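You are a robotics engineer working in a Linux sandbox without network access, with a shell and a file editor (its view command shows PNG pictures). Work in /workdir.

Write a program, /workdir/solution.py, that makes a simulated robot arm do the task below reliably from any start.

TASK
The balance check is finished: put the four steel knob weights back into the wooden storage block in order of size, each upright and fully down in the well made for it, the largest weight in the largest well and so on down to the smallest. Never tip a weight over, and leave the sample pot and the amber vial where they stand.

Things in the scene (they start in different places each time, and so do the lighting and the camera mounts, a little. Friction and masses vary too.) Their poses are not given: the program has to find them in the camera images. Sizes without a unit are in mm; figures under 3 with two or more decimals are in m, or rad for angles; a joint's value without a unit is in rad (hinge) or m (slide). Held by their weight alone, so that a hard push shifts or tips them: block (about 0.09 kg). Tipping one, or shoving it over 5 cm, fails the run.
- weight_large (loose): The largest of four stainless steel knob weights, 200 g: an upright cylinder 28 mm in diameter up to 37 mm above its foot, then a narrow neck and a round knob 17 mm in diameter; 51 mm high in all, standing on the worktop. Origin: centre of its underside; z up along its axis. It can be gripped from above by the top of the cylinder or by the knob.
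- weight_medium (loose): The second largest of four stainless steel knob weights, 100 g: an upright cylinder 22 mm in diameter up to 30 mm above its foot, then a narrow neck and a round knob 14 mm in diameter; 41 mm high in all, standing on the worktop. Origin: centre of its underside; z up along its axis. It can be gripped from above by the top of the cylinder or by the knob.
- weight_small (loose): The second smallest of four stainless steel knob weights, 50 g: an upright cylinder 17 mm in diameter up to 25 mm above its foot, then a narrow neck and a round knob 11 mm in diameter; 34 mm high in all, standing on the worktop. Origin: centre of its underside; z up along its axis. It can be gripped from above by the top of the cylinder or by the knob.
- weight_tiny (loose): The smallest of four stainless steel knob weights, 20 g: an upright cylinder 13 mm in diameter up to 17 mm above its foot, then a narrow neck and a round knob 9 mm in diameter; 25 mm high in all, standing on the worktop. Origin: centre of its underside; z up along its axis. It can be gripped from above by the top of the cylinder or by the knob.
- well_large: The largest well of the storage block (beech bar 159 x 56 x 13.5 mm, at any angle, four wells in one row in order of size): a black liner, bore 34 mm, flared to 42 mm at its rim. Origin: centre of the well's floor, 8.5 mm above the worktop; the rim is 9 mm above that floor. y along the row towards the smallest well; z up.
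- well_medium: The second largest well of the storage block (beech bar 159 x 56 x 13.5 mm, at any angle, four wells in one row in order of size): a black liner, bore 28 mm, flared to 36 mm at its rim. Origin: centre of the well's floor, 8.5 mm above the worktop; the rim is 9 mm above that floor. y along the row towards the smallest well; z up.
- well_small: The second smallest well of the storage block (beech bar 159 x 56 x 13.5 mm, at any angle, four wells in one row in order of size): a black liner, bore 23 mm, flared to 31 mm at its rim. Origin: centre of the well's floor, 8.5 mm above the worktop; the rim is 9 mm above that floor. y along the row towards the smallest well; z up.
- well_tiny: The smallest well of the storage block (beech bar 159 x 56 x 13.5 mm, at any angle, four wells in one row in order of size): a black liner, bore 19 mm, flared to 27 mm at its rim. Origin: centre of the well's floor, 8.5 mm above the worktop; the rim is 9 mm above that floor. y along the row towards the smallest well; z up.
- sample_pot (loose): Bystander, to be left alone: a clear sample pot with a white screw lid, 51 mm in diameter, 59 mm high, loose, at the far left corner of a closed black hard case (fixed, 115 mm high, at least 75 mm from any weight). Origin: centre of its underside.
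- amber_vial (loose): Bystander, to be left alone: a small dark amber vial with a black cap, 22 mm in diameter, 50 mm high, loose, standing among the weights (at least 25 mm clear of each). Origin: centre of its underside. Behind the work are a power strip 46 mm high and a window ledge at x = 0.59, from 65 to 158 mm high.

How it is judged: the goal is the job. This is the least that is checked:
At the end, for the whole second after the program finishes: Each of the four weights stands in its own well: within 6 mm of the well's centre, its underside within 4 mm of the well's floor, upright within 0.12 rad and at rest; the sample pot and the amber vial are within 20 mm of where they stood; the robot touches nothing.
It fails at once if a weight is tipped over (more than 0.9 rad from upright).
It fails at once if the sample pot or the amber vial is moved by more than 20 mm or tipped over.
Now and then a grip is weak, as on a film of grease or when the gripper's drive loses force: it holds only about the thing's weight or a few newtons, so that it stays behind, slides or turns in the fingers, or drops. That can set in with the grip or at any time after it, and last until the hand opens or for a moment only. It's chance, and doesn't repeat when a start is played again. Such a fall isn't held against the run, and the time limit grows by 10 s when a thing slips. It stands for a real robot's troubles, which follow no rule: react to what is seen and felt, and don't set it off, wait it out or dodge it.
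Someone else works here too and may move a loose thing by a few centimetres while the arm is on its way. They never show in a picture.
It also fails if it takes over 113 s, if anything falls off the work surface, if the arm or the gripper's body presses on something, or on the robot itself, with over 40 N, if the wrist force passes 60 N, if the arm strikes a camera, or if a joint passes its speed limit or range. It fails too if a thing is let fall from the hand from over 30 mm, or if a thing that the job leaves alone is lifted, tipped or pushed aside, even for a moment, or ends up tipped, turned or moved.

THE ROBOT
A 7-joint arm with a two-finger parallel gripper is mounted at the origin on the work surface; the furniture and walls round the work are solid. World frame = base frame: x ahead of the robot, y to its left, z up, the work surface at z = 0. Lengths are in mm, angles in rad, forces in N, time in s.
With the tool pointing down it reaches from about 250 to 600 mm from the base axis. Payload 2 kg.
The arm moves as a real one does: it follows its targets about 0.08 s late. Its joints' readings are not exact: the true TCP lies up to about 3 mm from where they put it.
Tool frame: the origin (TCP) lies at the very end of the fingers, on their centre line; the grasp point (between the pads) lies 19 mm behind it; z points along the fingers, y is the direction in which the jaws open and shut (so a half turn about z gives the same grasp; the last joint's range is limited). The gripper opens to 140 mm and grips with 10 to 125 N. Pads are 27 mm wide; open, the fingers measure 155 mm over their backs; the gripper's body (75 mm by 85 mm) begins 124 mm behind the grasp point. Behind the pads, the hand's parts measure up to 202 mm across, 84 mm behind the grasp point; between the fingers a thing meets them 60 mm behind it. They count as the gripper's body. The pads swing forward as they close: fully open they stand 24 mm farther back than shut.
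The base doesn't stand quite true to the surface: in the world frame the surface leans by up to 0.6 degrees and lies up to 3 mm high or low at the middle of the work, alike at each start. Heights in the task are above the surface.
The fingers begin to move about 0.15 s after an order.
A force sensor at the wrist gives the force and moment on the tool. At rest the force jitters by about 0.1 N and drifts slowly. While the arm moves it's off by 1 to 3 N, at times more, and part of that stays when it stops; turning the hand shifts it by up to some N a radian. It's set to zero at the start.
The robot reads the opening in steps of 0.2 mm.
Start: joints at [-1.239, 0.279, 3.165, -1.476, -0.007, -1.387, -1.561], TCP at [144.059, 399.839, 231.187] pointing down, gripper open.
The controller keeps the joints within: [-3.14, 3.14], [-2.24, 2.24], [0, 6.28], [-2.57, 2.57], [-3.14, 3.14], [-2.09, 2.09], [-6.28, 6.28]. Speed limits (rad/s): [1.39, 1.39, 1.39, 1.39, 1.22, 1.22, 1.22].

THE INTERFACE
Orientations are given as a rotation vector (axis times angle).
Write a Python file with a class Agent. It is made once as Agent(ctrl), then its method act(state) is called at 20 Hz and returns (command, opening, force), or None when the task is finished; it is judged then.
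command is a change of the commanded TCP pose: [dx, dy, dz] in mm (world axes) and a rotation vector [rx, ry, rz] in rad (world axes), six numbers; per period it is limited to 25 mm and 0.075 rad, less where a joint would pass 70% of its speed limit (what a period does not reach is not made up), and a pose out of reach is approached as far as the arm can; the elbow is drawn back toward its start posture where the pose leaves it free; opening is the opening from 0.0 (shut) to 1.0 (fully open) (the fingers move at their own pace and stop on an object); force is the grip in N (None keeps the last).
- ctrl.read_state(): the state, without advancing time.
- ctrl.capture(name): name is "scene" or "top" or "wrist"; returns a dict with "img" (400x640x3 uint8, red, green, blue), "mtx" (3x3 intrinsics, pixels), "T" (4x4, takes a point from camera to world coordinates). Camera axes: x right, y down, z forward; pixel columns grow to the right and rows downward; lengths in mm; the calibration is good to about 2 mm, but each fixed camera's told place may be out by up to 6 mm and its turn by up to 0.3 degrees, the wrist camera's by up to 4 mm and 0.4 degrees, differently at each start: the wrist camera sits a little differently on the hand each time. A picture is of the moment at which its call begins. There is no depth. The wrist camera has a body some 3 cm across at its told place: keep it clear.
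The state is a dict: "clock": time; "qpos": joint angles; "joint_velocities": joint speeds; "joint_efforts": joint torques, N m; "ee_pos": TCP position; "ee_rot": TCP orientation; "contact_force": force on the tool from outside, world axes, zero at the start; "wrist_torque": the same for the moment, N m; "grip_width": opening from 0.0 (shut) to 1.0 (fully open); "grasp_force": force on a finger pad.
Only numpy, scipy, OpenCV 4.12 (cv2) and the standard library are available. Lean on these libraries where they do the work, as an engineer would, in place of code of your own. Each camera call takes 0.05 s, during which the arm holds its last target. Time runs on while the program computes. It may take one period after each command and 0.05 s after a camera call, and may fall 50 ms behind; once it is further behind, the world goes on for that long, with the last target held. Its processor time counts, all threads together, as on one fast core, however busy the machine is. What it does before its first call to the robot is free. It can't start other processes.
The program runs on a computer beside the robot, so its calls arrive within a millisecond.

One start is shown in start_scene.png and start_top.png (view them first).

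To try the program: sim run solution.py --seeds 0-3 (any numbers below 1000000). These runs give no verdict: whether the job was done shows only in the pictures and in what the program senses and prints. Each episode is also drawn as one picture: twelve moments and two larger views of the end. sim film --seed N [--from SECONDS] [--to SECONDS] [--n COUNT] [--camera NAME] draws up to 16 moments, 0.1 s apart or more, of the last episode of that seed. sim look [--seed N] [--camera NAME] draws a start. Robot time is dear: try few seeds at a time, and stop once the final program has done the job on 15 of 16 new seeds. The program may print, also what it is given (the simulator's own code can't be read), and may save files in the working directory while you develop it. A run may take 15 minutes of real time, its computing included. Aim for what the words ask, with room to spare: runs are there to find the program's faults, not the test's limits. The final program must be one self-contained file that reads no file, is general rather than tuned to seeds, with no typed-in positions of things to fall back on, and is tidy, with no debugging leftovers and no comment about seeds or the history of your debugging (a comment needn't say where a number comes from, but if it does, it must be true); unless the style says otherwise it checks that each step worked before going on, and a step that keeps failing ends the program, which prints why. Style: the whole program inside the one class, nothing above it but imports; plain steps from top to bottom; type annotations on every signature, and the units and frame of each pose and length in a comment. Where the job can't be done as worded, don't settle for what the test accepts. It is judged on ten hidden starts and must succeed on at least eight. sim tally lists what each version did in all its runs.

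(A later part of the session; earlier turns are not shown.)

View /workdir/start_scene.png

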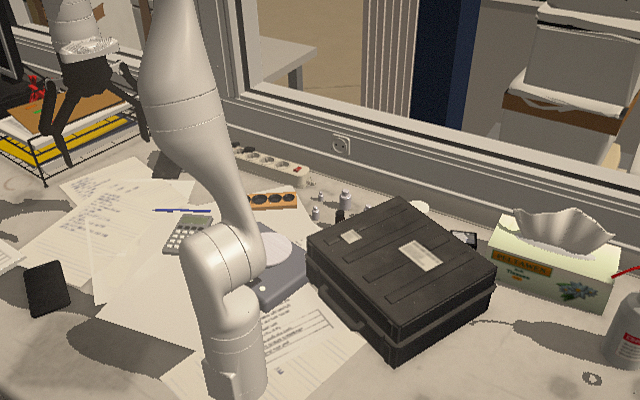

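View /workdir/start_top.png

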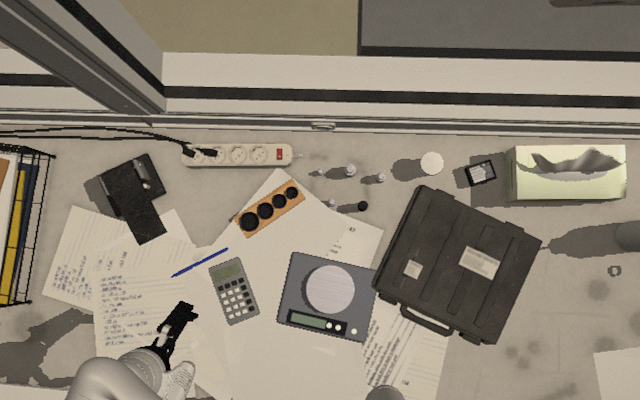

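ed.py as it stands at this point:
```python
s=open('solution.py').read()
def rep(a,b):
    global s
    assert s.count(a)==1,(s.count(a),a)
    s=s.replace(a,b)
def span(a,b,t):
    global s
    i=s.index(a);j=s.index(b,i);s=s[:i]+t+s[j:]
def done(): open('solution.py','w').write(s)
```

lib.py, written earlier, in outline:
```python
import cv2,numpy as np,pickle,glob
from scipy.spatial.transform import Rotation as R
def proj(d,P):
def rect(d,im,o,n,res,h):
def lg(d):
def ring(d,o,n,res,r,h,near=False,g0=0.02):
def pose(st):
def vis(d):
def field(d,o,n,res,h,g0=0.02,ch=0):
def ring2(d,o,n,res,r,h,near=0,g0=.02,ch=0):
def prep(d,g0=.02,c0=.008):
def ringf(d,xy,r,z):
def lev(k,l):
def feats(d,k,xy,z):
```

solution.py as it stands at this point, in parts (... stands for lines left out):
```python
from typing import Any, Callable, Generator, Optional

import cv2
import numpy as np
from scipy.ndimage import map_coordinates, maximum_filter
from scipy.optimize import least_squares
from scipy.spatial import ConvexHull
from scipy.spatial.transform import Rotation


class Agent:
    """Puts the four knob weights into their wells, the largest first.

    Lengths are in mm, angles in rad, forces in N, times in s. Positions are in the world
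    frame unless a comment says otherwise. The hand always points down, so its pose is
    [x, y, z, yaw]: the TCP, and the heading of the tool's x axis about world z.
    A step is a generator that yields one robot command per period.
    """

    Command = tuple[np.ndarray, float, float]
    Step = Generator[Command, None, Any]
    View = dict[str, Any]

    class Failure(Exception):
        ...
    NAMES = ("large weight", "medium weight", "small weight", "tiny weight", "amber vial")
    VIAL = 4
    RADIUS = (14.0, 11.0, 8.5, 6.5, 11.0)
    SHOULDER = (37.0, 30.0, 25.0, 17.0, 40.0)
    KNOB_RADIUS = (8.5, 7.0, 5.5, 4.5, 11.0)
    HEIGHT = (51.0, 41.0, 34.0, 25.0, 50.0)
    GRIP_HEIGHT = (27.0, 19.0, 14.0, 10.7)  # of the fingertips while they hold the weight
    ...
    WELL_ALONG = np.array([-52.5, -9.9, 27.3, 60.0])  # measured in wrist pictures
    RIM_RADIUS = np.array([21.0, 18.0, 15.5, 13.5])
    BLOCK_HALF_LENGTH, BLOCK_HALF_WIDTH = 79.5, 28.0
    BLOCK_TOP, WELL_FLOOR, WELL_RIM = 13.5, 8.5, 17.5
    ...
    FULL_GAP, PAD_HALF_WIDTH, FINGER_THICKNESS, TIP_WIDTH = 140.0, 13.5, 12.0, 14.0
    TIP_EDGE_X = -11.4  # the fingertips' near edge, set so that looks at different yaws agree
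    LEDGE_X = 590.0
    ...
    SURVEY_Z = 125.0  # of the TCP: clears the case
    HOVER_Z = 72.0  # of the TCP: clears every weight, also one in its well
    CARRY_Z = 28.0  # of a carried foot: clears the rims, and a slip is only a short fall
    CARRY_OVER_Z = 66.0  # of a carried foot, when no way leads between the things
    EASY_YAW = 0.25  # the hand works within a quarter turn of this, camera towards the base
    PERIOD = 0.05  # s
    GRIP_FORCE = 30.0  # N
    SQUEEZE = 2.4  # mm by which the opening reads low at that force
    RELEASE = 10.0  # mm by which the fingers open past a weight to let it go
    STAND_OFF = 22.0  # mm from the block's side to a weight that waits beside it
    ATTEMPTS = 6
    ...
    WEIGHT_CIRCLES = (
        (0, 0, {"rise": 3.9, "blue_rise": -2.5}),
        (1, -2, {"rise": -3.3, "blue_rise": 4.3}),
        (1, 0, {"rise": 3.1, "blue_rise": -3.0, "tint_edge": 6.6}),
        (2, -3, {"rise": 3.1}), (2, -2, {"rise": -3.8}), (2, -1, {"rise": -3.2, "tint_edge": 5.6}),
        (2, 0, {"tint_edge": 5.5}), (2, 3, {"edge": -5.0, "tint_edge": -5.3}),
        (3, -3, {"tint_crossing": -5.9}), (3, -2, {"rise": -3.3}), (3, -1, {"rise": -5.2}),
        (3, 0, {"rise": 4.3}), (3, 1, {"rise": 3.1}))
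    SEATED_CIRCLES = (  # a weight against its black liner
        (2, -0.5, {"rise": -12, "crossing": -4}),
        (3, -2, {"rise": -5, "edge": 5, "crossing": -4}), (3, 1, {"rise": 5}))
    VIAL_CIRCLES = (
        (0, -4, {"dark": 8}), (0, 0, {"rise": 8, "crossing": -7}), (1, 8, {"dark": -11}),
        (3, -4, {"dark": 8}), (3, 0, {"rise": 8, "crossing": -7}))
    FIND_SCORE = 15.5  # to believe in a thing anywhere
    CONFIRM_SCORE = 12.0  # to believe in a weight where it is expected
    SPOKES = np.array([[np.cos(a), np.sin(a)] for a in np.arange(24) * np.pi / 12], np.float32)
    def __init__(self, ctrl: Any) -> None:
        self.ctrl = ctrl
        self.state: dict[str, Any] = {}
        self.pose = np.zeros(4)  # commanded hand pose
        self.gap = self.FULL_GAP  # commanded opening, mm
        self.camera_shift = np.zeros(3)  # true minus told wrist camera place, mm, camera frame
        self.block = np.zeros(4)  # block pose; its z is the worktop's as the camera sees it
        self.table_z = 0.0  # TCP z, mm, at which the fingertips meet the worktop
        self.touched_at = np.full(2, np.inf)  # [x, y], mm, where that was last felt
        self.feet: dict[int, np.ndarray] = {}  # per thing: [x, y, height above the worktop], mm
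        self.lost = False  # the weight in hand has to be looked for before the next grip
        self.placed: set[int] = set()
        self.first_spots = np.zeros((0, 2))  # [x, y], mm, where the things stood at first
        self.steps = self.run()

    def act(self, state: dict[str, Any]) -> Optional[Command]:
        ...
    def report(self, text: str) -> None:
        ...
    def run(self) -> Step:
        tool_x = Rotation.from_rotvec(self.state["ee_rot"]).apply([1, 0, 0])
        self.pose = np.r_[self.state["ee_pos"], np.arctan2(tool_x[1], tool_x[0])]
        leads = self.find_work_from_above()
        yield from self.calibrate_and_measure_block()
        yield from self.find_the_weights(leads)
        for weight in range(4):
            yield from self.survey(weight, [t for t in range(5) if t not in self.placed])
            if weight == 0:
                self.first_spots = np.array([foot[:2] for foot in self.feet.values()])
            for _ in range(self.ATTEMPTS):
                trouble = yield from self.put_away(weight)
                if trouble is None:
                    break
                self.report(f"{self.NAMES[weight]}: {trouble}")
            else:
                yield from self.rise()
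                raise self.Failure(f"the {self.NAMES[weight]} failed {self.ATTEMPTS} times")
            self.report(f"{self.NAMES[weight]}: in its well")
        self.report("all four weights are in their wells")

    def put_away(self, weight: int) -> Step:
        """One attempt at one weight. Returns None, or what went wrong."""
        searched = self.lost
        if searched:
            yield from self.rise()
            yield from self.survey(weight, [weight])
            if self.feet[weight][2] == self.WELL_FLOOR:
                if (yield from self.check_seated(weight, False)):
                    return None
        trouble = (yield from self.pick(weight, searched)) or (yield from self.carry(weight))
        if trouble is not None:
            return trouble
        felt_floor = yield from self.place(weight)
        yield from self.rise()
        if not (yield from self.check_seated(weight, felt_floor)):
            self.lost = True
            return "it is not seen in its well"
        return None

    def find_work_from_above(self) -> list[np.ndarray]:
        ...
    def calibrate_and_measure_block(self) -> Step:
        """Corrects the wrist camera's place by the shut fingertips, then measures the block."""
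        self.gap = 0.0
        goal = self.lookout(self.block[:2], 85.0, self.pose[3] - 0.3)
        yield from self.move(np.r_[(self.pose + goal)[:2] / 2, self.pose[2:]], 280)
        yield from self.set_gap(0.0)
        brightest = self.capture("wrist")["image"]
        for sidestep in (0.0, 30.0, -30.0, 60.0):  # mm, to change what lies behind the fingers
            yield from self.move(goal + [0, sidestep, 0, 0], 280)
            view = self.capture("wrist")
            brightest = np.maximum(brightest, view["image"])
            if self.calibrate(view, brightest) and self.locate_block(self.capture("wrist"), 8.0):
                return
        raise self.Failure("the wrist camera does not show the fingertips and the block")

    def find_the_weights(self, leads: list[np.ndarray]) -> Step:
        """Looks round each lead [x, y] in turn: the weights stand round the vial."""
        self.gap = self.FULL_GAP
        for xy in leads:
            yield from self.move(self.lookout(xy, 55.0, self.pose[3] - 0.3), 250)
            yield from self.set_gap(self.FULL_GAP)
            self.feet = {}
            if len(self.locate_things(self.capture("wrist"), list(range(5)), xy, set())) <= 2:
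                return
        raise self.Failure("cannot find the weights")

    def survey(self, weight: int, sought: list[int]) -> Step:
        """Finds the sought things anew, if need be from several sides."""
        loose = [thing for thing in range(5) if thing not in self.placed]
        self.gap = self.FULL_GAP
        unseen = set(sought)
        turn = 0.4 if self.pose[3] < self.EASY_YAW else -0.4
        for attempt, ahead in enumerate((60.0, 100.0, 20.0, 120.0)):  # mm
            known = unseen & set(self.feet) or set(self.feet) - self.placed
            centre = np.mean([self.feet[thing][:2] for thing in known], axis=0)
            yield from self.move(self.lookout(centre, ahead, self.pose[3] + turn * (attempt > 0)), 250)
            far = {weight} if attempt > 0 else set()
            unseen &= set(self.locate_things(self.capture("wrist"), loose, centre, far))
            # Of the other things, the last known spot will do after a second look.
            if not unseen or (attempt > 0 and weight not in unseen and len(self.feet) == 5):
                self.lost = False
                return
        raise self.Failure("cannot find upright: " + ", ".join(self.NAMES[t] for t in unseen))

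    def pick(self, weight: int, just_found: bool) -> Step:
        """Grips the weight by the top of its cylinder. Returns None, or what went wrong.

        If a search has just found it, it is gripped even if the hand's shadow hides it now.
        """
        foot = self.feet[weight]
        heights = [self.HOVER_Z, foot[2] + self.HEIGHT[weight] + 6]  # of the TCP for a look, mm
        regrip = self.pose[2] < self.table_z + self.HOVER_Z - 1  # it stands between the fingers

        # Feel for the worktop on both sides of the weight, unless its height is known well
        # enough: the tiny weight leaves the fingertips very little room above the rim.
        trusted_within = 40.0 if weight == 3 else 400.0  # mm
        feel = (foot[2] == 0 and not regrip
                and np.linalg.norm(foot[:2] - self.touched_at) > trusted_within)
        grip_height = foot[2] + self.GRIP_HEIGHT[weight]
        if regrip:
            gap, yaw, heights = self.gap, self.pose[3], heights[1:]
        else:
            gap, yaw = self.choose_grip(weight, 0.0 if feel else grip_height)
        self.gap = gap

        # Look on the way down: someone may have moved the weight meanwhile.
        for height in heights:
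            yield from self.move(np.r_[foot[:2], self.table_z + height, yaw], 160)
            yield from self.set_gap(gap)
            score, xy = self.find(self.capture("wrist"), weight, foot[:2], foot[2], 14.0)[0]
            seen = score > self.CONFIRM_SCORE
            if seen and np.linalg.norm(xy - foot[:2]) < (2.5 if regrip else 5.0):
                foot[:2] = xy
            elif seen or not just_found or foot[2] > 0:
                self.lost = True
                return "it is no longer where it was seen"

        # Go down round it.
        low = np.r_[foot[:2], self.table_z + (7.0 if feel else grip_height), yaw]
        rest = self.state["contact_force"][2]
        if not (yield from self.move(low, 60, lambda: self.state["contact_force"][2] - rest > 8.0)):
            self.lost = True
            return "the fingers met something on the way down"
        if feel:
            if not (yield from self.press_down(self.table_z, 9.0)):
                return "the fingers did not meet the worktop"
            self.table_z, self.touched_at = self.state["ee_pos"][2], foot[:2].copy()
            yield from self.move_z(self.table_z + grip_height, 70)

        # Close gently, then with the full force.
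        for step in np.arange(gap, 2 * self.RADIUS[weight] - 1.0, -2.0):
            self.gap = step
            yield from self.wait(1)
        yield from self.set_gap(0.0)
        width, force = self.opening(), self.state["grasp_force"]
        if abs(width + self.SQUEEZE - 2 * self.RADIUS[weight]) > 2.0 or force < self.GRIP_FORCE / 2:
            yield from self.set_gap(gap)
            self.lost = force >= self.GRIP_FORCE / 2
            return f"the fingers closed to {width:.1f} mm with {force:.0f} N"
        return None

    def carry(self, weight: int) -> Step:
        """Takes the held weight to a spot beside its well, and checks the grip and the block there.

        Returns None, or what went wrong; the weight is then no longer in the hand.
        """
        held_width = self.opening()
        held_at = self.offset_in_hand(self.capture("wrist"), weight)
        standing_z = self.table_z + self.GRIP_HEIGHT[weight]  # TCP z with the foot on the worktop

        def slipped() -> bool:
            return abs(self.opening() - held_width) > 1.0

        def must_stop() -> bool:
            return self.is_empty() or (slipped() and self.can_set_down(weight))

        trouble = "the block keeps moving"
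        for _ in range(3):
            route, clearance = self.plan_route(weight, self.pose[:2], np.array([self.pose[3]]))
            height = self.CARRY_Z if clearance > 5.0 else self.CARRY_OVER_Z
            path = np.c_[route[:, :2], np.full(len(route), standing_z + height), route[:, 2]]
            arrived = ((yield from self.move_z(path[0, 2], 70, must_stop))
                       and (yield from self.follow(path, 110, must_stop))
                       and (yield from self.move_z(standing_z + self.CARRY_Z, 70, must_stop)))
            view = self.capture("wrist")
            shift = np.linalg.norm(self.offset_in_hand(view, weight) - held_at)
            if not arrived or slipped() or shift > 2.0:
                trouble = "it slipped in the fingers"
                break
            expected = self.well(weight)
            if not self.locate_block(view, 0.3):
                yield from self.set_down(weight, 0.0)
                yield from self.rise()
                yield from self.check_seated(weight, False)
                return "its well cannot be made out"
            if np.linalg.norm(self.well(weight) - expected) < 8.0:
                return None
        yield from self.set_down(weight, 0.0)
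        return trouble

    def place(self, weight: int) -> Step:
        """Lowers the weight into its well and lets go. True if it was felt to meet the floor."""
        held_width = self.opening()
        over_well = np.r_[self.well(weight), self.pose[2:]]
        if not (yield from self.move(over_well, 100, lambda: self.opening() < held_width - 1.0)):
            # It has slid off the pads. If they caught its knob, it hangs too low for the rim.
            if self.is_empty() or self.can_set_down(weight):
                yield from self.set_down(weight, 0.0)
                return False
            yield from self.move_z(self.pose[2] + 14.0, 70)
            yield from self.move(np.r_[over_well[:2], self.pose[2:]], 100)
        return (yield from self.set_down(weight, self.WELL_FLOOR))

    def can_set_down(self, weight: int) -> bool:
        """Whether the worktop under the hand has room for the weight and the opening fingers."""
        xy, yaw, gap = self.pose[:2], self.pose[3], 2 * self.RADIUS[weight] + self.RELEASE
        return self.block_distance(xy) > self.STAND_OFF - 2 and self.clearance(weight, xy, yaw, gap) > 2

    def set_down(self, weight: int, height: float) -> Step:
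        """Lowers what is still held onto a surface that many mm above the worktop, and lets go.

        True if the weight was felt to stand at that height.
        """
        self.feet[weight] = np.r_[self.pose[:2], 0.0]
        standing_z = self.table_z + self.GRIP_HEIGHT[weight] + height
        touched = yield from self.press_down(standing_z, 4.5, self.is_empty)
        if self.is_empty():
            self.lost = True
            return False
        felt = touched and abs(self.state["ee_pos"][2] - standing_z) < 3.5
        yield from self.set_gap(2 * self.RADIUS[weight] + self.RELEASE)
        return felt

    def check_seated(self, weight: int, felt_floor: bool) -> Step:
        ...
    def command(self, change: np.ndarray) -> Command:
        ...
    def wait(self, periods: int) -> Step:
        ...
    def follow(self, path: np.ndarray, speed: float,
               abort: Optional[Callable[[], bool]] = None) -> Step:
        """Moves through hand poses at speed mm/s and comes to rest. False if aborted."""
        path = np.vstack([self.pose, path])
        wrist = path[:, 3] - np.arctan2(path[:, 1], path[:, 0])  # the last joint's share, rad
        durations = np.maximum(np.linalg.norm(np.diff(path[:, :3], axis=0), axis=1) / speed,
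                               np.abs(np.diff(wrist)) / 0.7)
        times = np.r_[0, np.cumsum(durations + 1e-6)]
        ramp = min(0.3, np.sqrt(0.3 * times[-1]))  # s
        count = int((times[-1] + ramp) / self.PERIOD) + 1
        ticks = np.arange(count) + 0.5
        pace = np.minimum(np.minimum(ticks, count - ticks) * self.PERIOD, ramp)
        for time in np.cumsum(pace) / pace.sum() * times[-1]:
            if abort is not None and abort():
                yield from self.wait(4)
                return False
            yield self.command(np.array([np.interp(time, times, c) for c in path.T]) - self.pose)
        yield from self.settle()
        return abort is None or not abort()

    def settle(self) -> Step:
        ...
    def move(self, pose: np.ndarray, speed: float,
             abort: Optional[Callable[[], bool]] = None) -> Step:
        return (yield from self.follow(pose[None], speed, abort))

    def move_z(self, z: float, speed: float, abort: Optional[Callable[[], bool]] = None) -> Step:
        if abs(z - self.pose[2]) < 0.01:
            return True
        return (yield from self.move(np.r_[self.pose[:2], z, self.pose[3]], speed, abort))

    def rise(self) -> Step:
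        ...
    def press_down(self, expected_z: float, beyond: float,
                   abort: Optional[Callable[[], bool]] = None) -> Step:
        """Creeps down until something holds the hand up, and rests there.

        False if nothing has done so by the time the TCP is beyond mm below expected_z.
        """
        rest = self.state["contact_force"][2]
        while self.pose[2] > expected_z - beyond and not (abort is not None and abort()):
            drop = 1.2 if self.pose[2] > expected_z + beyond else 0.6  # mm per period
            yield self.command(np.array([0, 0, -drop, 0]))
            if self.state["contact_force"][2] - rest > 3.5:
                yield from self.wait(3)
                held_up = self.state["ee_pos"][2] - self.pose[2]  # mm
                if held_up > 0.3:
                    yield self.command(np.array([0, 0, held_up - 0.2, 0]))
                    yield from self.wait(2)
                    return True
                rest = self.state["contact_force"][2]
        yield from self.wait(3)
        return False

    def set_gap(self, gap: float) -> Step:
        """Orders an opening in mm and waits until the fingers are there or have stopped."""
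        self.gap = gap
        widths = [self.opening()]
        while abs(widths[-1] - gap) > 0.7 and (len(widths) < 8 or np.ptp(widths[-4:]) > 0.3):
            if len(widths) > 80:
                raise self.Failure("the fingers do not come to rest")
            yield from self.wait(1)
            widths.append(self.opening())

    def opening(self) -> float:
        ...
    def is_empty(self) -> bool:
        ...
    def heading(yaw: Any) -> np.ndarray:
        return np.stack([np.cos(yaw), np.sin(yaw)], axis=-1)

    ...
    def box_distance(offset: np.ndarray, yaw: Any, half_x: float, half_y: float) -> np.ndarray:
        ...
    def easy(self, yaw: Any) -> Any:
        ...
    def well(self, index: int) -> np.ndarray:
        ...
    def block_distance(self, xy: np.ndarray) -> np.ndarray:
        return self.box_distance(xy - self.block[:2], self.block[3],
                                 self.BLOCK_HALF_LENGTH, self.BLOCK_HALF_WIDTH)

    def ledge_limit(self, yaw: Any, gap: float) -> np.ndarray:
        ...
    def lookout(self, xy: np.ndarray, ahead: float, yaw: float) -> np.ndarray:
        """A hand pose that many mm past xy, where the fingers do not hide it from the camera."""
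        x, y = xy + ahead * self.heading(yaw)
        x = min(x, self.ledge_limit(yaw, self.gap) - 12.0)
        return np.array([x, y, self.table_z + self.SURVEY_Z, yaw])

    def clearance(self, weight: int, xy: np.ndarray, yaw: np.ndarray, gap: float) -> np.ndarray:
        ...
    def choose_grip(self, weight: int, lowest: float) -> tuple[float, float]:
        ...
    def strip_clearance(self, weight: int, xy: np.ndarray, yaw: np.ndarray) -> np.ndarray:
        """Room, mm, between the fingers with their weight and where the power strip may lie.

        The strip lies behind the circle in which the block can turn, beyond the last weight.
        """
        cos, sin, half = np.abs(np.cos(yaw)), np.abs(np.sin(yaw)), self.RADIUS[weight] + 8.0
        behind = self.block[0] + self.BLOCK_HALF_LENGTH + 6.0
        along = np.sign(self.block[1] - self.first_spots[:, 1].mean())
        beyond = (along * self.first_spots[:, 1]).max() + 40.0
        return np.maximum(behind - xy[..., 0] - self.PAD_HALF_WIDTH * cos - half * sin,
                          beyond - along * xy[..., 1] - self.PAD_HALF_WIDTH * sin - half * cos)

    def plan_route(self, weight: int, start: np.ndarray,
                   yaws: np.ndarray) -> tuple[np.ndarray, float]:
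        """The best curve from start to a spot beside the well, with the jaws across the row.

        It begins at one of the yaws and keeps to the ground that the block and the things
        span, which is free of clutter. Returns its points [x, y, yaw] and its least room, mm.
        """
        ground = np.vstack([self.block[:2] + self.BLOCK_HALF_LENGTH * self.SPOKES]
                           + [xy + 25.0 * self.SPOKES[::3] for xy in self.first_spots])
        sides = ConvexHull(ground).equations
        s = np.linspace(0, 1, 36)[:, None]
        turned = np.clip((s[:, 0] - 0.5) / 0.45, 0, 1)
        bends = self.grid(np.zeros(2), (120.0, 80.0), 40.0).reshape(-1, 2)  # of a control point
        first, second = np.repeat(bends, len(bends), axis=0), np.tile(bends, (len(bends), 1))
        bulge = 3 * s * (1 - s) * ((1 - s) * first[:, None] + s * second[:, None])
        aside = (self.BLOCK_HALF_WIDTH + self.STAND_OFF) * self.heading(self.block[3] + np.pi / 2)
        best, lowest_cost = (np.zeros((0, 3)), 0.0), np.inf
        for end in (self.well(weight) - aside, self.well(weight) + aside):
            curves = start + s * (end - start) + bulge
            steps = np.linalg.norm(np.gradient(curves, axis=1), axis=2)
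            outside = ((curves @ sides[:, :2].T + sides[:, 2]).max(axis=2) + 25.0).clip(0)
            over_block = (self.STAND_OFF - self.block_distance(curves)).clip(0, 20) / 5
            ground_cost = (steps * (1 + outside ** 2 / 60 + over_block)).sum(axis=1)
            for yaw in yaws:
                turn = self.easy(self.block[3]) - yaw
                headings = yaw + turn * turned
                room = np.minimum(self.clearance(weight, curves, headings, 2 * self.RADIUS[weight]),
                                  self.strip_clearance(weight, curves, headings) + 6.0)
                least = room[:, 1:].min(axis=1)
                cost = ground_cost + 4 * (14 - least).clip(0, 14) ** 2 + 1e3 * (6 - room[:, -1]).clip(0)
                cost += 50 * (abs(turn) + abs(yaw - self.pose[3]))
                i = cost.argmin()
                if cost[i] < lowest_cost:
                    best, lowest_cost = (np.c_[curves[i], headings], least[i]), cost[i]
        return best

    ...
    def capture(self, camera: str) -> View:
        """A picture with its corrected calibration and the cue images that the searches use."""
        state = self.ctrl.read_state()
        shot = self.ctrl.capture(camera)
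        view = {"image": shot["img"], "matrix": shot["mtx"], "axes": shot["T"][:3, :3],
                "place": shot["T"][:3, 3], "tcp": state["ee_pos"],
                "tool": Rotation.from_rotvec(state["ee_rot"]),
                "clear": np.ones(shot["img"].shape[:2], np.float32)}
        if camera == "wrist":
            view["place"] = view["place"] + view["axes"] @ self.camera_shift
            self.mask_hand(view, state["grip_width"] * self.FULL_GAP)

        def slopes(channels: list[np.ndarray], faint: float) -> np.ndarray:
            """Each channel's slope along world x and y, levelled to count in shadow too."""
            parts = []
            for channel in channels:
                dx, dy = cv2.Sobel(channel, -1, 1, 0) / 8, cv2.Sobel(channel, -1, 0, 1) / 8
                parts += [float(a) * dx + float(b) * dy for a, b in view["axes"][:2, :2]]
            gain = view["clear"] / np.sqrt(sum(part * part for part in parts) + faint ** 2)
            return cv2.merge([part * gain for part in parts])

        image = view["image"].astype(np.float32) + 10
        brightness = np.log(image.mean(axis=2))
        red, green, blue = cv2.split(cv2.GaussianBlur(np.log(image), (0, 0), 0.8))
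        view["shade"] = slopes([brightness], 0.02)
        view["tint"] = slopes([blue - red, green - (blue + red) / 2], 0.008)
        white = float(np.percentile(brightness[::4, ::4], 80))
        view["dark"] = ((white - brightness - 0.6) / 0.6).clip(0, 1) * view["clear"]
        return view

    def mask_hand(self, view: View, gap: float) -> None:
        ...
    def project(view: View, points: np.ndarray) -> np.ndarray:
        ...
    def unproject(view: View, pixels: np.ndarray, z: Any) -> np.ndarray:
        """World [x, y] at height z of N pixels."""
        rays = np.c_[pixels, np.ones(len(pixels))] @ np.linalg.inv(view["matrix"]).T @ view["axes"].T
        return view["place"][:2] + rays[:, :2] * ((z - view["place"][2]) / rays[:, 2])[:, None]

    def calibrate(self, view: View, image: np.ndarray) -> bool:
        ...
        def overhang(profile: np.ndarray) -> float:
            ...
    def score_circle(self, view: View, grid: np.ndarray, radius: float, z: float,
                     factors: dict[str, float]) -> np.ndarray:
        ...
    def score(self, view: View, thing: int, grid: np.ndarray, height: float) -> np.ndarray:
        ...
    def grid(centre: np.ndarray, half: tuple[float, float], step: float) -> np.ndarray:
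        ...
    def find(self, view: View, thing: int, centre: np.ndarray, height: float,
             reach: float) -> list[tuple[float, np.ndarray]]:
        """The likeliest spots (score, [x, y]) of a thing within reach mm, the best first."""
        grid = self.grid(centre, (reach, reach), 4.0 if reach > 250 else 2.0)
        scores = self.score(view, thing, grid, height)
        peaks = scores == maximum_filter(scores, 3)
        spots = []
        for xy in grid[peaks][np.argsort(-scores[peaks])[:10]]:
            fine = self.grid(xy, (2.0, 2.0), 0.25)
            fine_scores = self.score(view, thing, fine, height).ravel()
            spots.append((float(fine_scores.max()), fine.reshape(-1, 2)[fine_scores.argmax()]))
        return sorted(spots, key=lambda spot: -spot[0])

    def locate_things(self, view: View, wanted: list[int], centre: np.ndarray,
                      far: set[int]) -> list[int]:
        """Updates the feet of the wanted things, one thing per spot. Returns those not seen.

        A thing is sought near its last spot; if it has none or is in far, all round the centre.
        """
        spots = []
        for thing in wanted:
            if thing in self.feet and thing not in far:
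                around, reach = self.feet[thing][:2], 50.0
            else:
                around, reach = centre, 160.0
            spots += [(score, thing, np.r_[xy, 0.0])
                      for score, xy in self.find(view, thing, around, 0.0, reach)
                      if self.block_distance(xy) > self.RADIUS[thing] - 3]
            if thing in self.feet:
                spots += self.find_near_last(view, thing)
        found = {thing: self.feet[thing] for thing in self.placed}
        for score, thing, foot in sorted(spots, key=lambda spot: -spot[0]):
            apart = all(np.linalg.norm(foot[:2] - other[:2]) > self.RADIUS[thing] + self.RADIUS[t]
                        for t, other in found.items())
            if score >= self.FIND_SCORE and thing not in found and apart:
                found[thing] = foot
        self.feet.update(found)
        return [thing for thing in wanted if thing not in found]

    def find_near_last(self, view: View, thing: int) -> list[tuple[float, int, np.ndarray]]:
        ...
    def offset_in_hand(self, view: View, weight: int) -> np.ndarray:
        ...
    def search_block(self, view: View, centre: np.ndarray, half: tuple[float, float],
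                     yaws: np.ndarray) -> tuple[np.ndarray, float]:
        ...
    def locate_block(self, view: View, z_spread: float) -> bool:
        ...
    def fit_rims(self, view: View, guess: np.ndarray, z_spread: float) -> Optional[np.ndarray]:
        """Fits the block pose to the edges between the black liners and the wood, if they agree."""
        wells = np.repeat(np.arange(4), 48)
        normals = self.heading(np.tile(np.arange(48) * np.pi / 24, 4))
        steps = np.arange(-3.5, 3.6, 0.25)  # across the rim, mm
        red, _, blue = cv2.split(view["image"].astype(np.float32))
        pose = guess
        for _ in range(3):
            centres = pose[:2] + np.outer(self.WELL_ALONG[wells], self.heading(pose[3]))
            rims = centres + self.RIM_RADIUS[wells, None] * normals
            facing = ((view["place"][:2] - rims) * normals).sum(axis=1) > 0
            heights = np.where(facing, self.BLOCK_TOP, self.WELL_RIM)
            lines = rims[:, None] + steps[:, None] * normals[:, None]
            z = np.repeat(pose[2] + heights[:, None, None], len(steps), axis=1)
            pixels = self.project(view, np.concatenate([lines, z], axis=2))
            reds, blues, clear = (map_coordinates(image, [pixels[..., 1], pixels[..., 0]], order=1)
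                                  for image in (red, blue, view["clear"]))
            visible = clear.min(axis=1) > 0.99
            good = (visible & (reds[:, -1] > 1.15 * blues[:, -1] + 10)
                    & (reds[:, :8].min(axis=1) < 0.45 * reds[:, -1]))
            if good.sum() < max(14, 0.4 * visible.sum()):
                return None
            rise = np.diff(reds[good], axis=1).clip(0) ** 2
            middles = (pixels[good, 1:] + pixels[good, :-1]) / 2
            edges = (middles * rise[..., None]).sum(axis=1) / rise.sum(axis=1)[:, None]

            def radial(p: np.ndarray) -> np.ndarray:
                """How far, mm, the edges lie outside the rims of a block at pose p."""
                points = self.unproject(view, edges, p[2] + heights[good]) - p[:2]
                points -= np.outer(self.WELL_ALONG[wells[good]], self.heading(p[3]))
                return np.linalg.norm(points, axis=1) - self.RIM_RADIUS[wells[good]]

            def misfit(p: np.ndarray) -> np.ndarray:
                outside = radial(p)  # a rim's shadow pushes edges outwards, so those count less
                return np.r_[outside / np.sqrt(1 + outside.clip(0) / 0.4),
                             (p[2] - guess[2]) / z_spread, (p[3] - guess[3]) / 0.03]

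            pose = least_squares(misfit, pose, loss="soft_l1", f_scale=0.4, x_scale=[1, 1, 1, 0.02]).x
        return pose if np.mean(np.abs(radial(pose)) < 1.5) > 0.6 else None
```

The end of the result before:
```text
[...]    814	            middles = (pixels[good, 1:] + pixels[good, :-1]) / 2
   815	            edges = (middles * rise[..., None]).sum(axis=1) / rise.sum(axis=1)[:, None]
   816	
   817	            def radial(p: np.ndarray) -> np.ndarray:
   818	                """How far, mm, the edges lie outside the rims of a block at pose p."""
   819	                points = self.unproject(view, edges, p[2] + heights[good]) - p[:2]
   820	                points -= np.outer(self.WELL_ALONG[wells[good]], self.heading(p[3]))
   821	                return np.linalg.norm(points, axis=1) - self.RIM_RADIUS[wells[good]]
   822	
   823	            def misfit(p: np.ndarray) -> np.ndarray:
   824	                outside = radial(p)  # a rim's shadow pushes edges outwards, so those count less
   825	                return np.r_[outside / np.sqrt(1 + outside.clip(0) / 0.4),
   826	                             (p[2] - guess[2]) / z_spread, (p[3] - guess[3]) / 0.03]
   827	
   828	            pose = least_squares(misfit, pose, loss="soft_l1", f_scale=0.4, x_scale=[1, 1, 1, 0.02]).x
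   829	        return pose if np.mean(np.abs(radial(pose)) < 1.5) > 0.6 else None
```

```bash
cd /workdir; python3 - <<'E'
from ed import *
import ed
rep('''            yield from self.rise()
            yield from self.survey(weight, [weight])''','''            yield from self.move_z(self.table_z + self.SURVEY_Z, 160)
            yield from self.survey(weight, [weight])''')
rep("self.ledge_limit(yaw, self.gap) - 12.0","self.ledge_limit(yaw, self.FULL_GAP) - 12.0")
rep('''        self.gap = gap

        # Look on the way down''','''        self.gap = gap
        yield from self.move(np.r_[foot[:2], self.pose[2], yaw], 220)

        # Look on the way down''')
rep('''        rest = self.state["contact_force"][2]
        if not (yield from self.move(low, 60, lambda: self.state["contact_force"][2] - rest > 8.0)):
''','''        rest = self.state["contact_force"][2]  # N

        def blocked() -> bool:
            return self.state["contact_force"][2] - rest > 8.0

        if not (yield from self.move(low, 60, blocked)):
''')
rep('''                return "the fingers did not''','''                self.lost = True
                return "the fingers did not''')
rep('''        held_width = self.opening()
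        over_well = np.r_[self.well(weight), self.pose[2:]]
        if not (yield from self.move(over_well, 100, lambda: self.opening() < held_width - 1.0)):
            # It has slid off the pads. If they caught its knob, it hangs too low for the rim.
''','''        held_width = self.opening()  # mm
        over_well = np.r_[self.well(weight), self.pose[2:]]  # hand pose

        def slid_off() -> bool:
            return self.opening() < held_width - 1.0

        if not (yield from self.move(over_well, 100, slid_off)):
            # If the pads have caught its knob, it now hangs too low to clear the rim.
''')
rep('''        held_width = self.opening()
        held_at = self.offset_in_hand(self.capture("wrist"), weight)
        standing_z = self.table_z + self.GRIP_HEIGHT[weight]  # TCP z with the foot on the worktop''','''        held_width = self.opening()  # mm
        held_at = self.offset_in_hand(self.capture("wrist"), weight)  # mm, tool frame
        standing_z = self.table_z + self.GRIP_HEIGHT[weight]  # TCP z, mm, foot on the worktop''')
rep('''        return sorted(spots, key=lambda spot: -spot[0])''','''        return sorted(spots, key=itemgetter(0), reverse=True)''')
rep("sorted(spots, key=lambda spot: -spot[0]):","sorted(spots, key=itemgetter(0), reverse=True):")
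rep("from typing","from operator import itemgetter\nfrom typing")
rep('''            yield from self.move(self.lookout(centre, ahead, self.pose[3] + turn * (attempt > 0)), 250)
''','''            yaw = self.pose[3] + (turn if attempt > 0 else 0.0)
            yield from self.move(self.lookout(centre, ahead, yaw), 250)
''')
rep("for thing in known], axis=0)\n","for thing in known], axis=0)  # [x, y], mm\n")
rep("self.EASY_YAW else -0.4\n","self.EASY_YAW else -0.4  # rad from look to look\n")
rep('''        return self.block_distance(xy) > self.STAND_OFF - 2 and self.clearance(weight, xy, yaw, gap) > 2''','''        return (self.block_distance(xy) > self.STAND_OFF - 2
                and self.clearance(weight, xy, yaw, gap) > 2)''')
rep('''                cost = ground_cost + 4 * (14 - least).clip(0, 14) ** 2 + 1e3 * (6 - room[:, -1]).clip(0)
''','''                cost = ground_cost + 4 * (14 - least).clip(0, 14) ** 2  # as mm of travel
                cost += 1000 * (6 - room[:, -1]).clip(0)
''')
rep('''        rays = np.c_[pixels, np.ones(len(pixels))] @ np.linalg.inv(view["matrix"]).T @ view["axes"].T
''','''        to_world = view["axes"] @ np.linalg.inv(view["matrix"])
        rays = np.c_[pixels, np.ones(len(pixels))] @ to_world.T
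''')
rep('''            pose = least_squares(misfit, pose, loss="soft_l1", f_scale=0.4, x_scale=[1, 1, 1, 0.02]).x''','''            pose = least_squares(misfit, pose, loss="soft_l1", f_scale=0.4,
                                 x_scale=[1, 1, 1, 0.02]).x''')
rep('''        return (yield from self.follow(pose[None]''','''        """Moves straight to a hand pose at speed mm/s. False if aborted."""
        return (yield from self.follow(pose[None]''')
rep('''        if abs(z - self.pose[2]) < 0.01:
            return True
        return (yield from self.move(np.r_''','''        """Moves straight up or down to TCP height z, mm, at speed mm/s. False if aborted."""
        return (yield from self.move(np.r_''')
rep('''False if aborted."""
        return (yield from self.follow(pose[None]''','''False if aborted."""
        if np.abs(pose - self.pose).max() < 0.001:
            return True
        return (yield from self.follow(pose[None]''')
rep('''        return self.box_distance(xy - self.block''','''        """Distance, mm, from the block's outline to points [x, y]; negative inside."""
        return self.box_distance(xy - self.block''')
rep('''        return np.stack([np.cos(yaw)''','''        """The unit vector [x, y] that points along yaw."""
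        return np.stack([np.cos(yaw)''')
rep("        foot = self.feet[weight]\n","        foot = self.feet[weight]  # [x, y, height above the worktop], mm\n")
rep("grip_height = foot[2] + self.GRIP_HEIGHT[weight]\n","grip_height = foot[2] + self.GRIP_HEIGHT[weight]  # of the TCP above the worktop, mm\n")
rep("grip_height), yaw]\n","grip_height), yaw]  # hand pose\n")
rep("self.pose[3] - 0.3)\n        yield from self.move(np.r_[(self","self.pose[3] - 0.3)  # hand pose\n        yield from self.move(np.r_[(self")
rep("self.GRIP_HEIGHT[weight] + height\n","self.GRIP_HEIGHT[weight] + height  # of the TCP, mm\n")
rep("expected = self.well(weight)\n","expected = self.well(weight)  # [x, y], mm\n")
rep("self.pose[2] - 0" if 0 else "+ self.BLOCK_HALF_LENGTH + 6.0\n","+ self.BLOCK_HALF_LENGTH + 6.0  # its least x, mm\n")
rep(".max() + 40.0\n",".max() + 40.0  # where it begins along y, mm\n")
rep("# of a control point\n","# of a control point, mm\n")
rep("bends = self.grid(np.zeros(2), (120.0, 80.0), 40.0).reshape(-1, 2)  # of a control point, mm","# Cubic curves: each bend shifts one control point off the straight line, [x, y] in mm.\n        bends = self.grid(np.zeros(2), (120.0, 80.0), 40.0).reshape(-1, 2)")
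rep('''        """A picture with its corrected calibration and the cue images that the searches use."""''','''        """A picture with its corrected calibration and the cue images that the searches use.

        place and tcp are world positions in mm; axes and tool turn camera and tool to world.
        """''')
rep("# the weight in hand has to be looked for before the next grip","# the current weight has to be looked for before the next grip")
rep('''    Lengths are in mm, angles in rad, forces in N, times in s. Positions are in the world
    frame unless a comment says otherwise. The hand always points down, so its pose is
    [x, y, z, yaw]: the TCP, and the heading of the tool's x axis about world z.
''','''    Lengths are in mm, speeds in mm/s, angles in rad, forces in N, times in s. Positions are
    in the world frame unless a comment says otherwise. The hand always points down, so a hand
    pose is [x, y, z, yaw]: the TCP, and the heading of the tool's x axis about world z.
''')
done()
E
awk 'length>100{print FILENAME": "FNR}' solution.py; grep -n lambda solution.py; sim run solution.py --seeds 20; sim run solution.py --seeds 100-107
```

```text
seed 20: ran (72.23 s, 1.48 s of it while the program computed)
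  peaks (forces smoothed over 0.04 s; joint_speed as a share of its limit): {'wrist_N': 7.78, 'joint_speed': 0.56}; upsets: ['weight_large was moved 26 mm at 4.4 s']
  printed:
     23.7 s  large weight: in its well
     39.0 s  medium weight: in its well
     52.0 s  small weight: in its well
     60.9 s  tiny weight: it slipped in the fingers
     70.9 s  tiny weight: in its well
     70.9 s  all four weights are in their wells
seed 20 drawn, picture: /workdir/pics/film_43_20.png
1 run
seed 100: ran (69.58 s, 1.77 s of it while the program computed)
  peaks (forces smoothed over 0.04 s; joint_speed as a share of its limit): {'wrist_N': 6.61, 'joint_speed': 0.52}
  printed:
     24.1 s  large weight: in its well
     37.3 s  medium weight: in its well
     51.7 s  small weight: in its well
     68.2 s  tiny weight: in its well
     68.2 s  all four weights are in their wells
seed 101: ran (72.11 s, 1.61 s of it while the program computed)
  peaks (forces smoothed over 0.04 s; joint_speed as a share of its limit): {'wrist_N': 7.03, 'joint_speed': 0.52}
  printed:
     24.7 s  large weight: in its well
     40.4 s  medium weight: in its well
     54.6 s  small weight: in its well
     70.8 s  tiny weight: in its well
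     70.8 s  all four weights are in their wells
seed 102: ran (76.24 s, 1.74 s of it while the program computed)
  peaks (forces smoothed over 0.04 s; joint_speed as a share of its limit): {'wrist_N': 8.4, 'joint_speed': 0.55}; upsets: ['weight_large was moved 26 mm at 4.4 s']
  printed:
     23.4 s  large weight: in its well
     39.4 s  medium weight: in its well
     58.4 s  small weight: in its well
     74.9 s  tiny weight: in its well
     74.9 s  all four weights are in their wells
seed 103: ran (80.23 s, 1.63 s of it while the program computed)
  peaks (forces smoothed over 0.04 s; joint_speed as a share of its limit): {'wrist_N': 6.28, 'joint_speed': 0.55}; upsets: ['weight_large was moved 18 mm at 2.6 s']
  printed:
     26.6 s  large weight: in its well
     44.6 s  medium weight: in its well
     59.7 s  small weight: in its well
     78.9 s  tiny weight: in its well
     78.9 s  all four weights are in their wells
seed 104: ran (74.37 s, 1.37 s of it while the program computed)
  peaks (forces smoothed over 0.04 s; joint_speed as a share of its limit): {'wrist_N': 7.51, 'joint_speed': 0.53}
  printed:
     21.7 s  large weight: in its well
     36.6 s  medium weight: in its well
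     50.9 s  small weight: in its well
     61.0 s  tiny weight: it slipped in the fingers
     73.0 s  tiny weight: in its well
     73.0 s  all four weights are in their wells
seed 105: ran (73.14 s, 1.59 s of it while the program computed)
  peaks (forces smoothed over 0.04 s; joint_speed as a share of its limit): {'wrist_N': 6.19, 'joint_speed': 0.52}; upsets: ['weight_large was moved 29 mm at 6.4 s']
  printed:
     24.5 s  large weight: in its well
     40.1 s  medium weight: in its well
     56.4 s  small weight: in its well
     71.8 s  tiny weight: in its well
     71.8 s  all four weights are in their wells
seed 106: ran (72.44 s, 1.79 s of it while the program computed)
  peaks (forces smoothed over 0.04 s; joint_speed as a share of its limit): {'wrist_N': 6.36, 'joint_speed': 0.53}
  printed:
     24.8 s  large weight: in its well
     38.2 s  medium weight: in its well
     45.2 s  small weight: it slipped in the fingers
     54.9 s  small weight: in its well
     71.1 s  tiny weight: in its well
     71.1 s  all four weights are in their wells
seed 107: ran (76.55 s, 1.55 s of it while the program computed)
  peaks (forces smoothed over 0.04 s; joint_speed as a share of its limit): {'wrist_N': 8.52, 'joint_speed': 0.52}
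  printed:
     22.8 s  large weight: in its well
     34.0 s  medium weight: it slipped in the fingers
     44.4 s  medium weight: in its well
     59.8 s  small weight: in its well
     75.2 s  tiny weight: in its well
     75.2 s  all four weights are in their wells
seed 100 drawn, picture: /workdir/pics/film_51_100.png
seed 101 drawn, picture: /workdir/pics/film_51_101.png
seed 102 drawn, picture: /workdir/pics/film_51_102.png
seed 103 drawn, picture: /workdir/pics/film_51_103.png
seed 104 drawn, picture: /workdir/pics/film_51_104.png
seed 105 drawn, picture: /workdir/pics/film_51_105.png
seed 106 drawn, picture: /workdir/pics/film_51_106.png
seed 107 drawn, picture: /workdir/pics/film_51_107.png
8 run
```

```bash
cd /workdir; sim run solution.py --seeds 108-115 | grep -v "in its well$"; python3 -c "
import cv2,glob,numpy as np
I=[]
for s in range(100,116):
    f=sorted(glob.glob(f'pics/film_*_{s}.png'))[-1];im=cv2.imread(f)[675:,:600][:330,70:530].copy();cv2.putText(im,str(s),(5,22),0,.8,(0,0,255),2);I.append(im)
cv2.imwrite('m.png',np.vstack([np.hstack(I[i:i+4]) for i in range(0,16,4)]))"
```

View /workdir/m.png

```text
seed 108: ran (83.33 s, 1.72 s of it while the program computed)
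  peaks (forces smoothed over 0.04 s; joint_speed as a share of its limit): {'wrist_N': 8.49, 'joint_speed': 0.54}; upsets: ['weight_large was moved 27 mm at 4.4 s']
  printed:
     37.3 s  medium weight: it slipped in the fingers
     82.0 s  all four weights are in their wells
seed 109: ran (86.8 s, 1.8 s of it while the program computed)
  peaks (forces smoothed over 0.04 s; joint_speed as a share of its limit): {'wrist_N': 6.72, 'joint_speed': 0.54}
  printed:
     16.3 s  large weight: it slipped in the fingers
     85.5 s  all four weights are in their wells
seed 110: ran (74.52 s, 1.82 s of it while the program computed)
  peaks (forces smoothed over 0.04 s; joint_speed as a share of its limit): {'wrist_N': 8.43, 'joint_speed': 0.5}
  printed:
     73.2 s  all four weights are in their wells
seed 111: ran (69.81 s, 1.71 s of it while the program computed)
  peaks (forces smoothed over 0.04 s; joint_speed as a share of its limit): {'wrist_N': 5.87, 'joint_speed': 0.53}
  printed:
     68.5 s  all four weights are in their wells
seed 112: ran (70.14 s, 1.49 s of it while the program computed)
  peaks (forces smoothed over 0.04 s; joint_speed as a share of its limit): {'wrist_N': 6.97, 'joint_speed': 0.53}
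  printed:
     68.8 s  all four weights are in their wells
seed 113: ran (74.07 s, 1.42 s of it while the program computed)
  peaks (forces smoothed over 0.04 s; joint_speed as a share of its limit): {'wrist_N': 6.98, 'joint_speed': 0.55}
  printed:
     59.3 s  tiny weight: it slipped in the fingers
     63.0 s  tiny weight: it slipped in the fingers
     72.7 s  all four weights are in their wells
seed 114: ran (74.48 s, 1.43 s of it while the program computed)
  peaks (forces smoothed over 0.04 s; joint_speed as a share of its limit): {'wrist_N': 6.0, 'joint_speed': 0.54}
  printed:
     45.3 s  small weight: it slipped in the fingers
     73.1 s  all four weights are in their wells
seed 115: ran (81.21 s, 1.51 s of it while the program computed)
  peaks (forces smoothed over 0.04 s; joint_speed as a share of its limit): {'wrist_N': 5.75, 'joint_speed': 0.54}
  printed:
     79.9 s  all four weights are in their wells
seed 108 drawn, picture: /workdir/pics/film_59_108.png
seed 109 drawn, picture: /workdir/pics/film_59_109.png
seed 110 drawn, picture: /workdir/pics/film_59_110.png
seed 111 drawn, picture: /workdir/pics/film_59_111.png
seed 112 drawn, picture: /workdir/pics/film_59_112.png
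seed 113 drawn, picture: /workdir/pics/film_59_113.png
seed 114 drawn, picture: /workdir/pics/film_59_114.png
seed 115 drawn, picture: /workdir/pics/film_59_115.png
8 run
```

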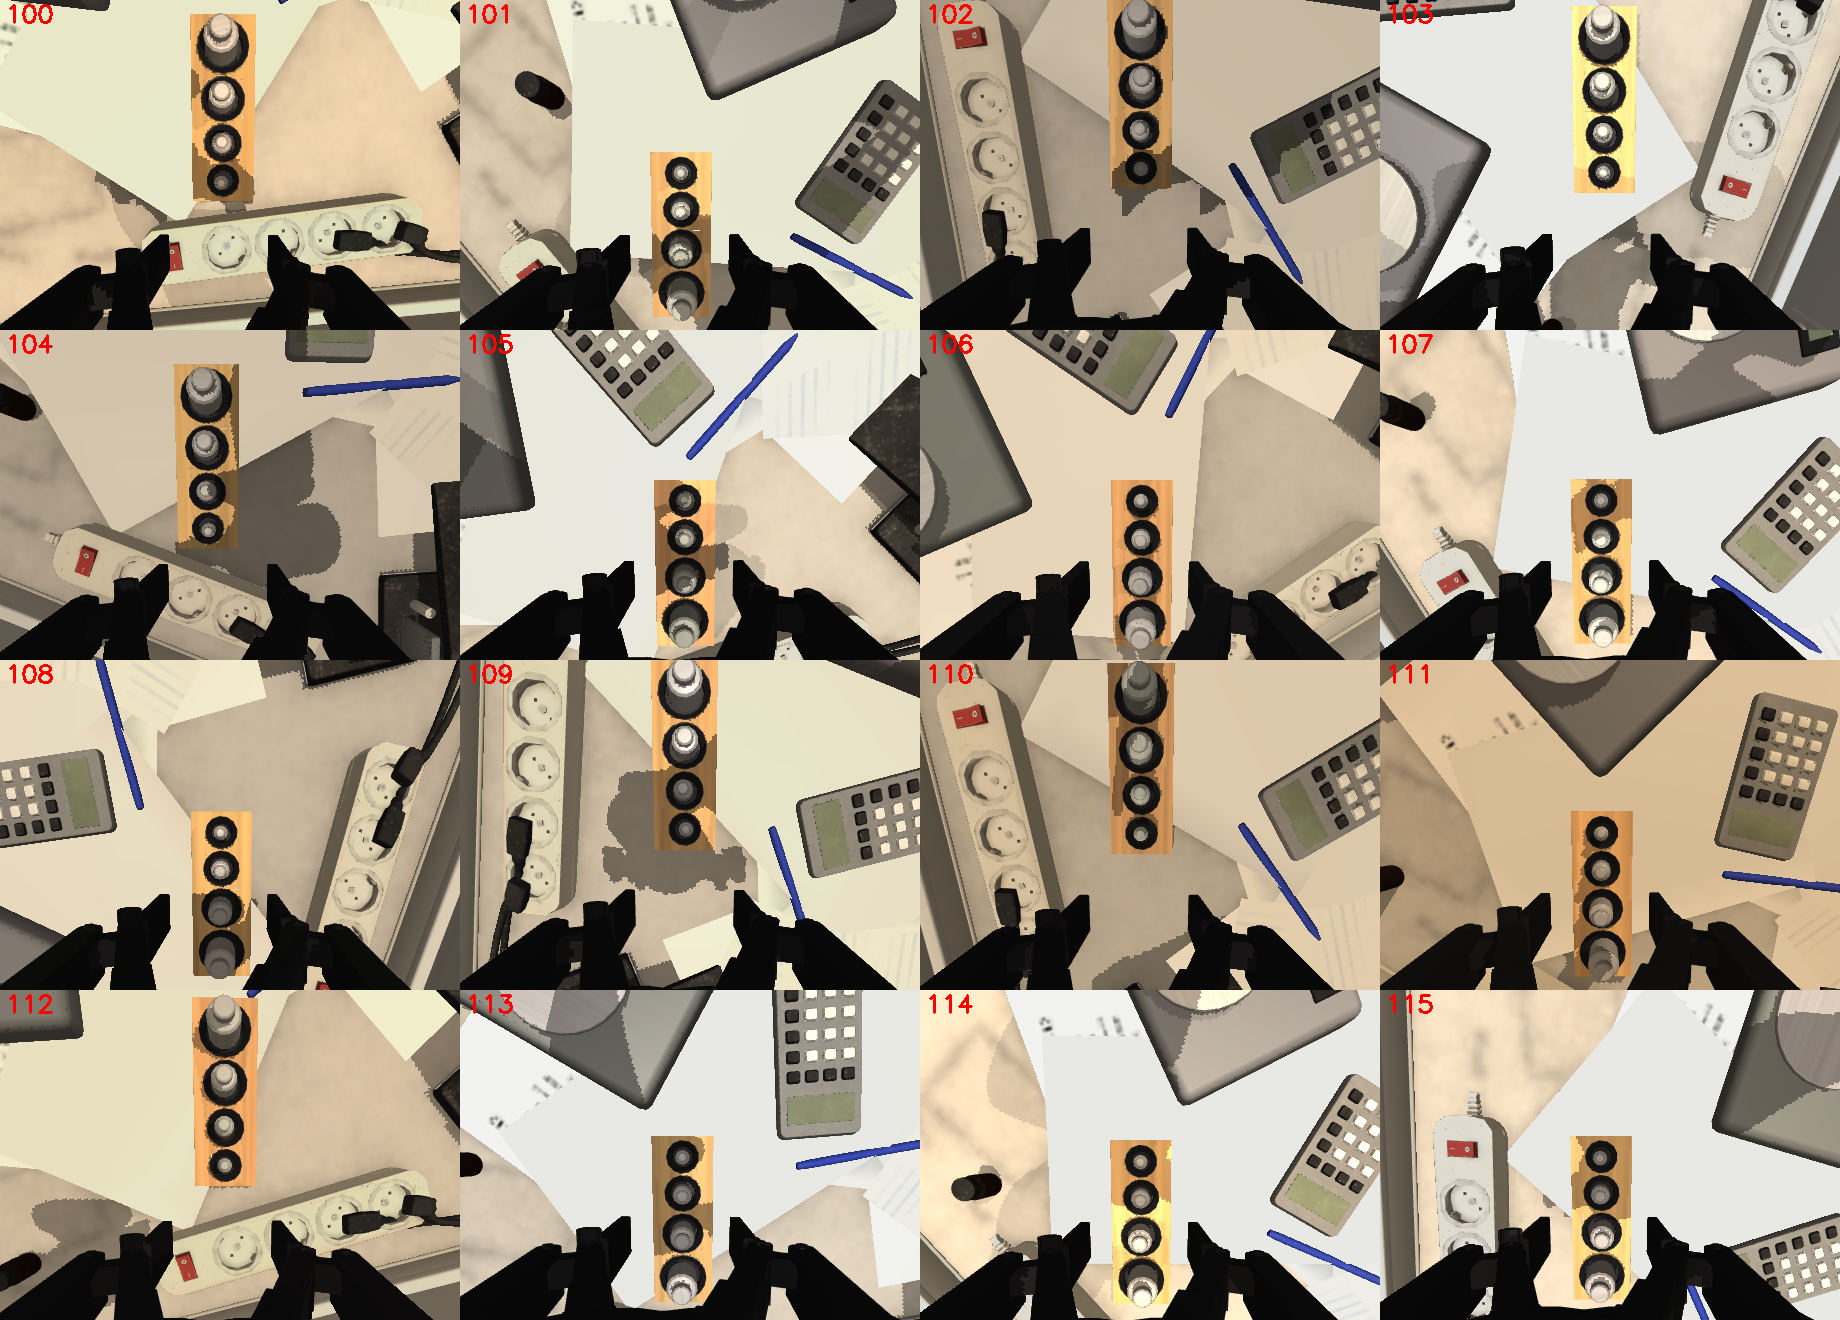

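```bash
cd /workdir; python3 -c "
from lib import *
for f in sorted(glob.glob('data/r_*.pk')+glob.glob('old3/r_*.pk')):
    D,L=pickle.load(open(f,'rb'));v=np.array([d['feet'][4][:2] for d in D if 4 in d['feet']])
    if len(v):print(round(np.linalg.norm(v[-1]-v[0]),1),end=' ')
"; echo; sim tally | tail -25; rm -rf old old2 old3 data t*.py probe*.py *.pk dev* force.py ed.py off.py show.py summ.py lib.py m.png __pycache__; ls
```

```text
1.6 1.0 0.7 2.0 0.8 0.0 0.4 1.7 2.1 1.5 0.5 1.4 2.7 2.8 2.9 2.0 
version 1, probe0.py: 1 runs, on seeds 1; peak wrist force 0 N, highest fall 0 mm, largest shift of a thing to be left alone 0 mm
version 2, probe1.py: 4 runs, on seeds 1-4; peak wrist force 2 N, highest fall 0 mm, largest shift of a thing to be left alone 0 mm
version 3, probe2.py: 6 runs, on seeds 5-10; peak wrist force 5 N, highest fall 0 mm, largest shift of a thing to be left alone 0 mm
version 4, dev.py: 2 runs, on seeds 2-3; peak wrist force 7 N, highest fall 0 mm, largest shift of a thing to be left alone 0 mm
version 5, dev.py: 2 runs, on seeds 2-3; peak wrist force 9 N, highest fall 0 mm, largest shift of a thing to be left alone 0 mm
version 6, dev.py: 2 runs, on seeds 2-3; peak wrist force 10 N, highest fall 0 mm, largest shift of a thing to be left alone 0 mm
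version 7, dev.py: 4 runs, on seeds 5-8; peak wrist force 8 N, highest fall 0 mm, largest shift of a thing to be left alone 0 mm
version 8, dev.py: 4 runs, on seeds 5-8; peak wrist force 9 N, highest fall 0 mm, largest shift of a thing to be left alone 0 mm
version 9, dev.py: 8 runs, on seeds 11-18; peak wrist force 8 N, highest fall 0 mm, largest shift of a thing to be left alone 0 mm
version 10, dev.py: 9 runs, on seeds 13,19-26; peak wrist force 10 N, highest fall 0 mm, largest shift of a thing to be left alone 0 mm
version 11, solution.py as it stands: 17 runs, on seeds 20,100-115; peak wrist force 8 N, highest fall 1 mm, largest shift of a thing to be left alone 0 mm
pics
solution.py
start_scene.png
start_top.png
```

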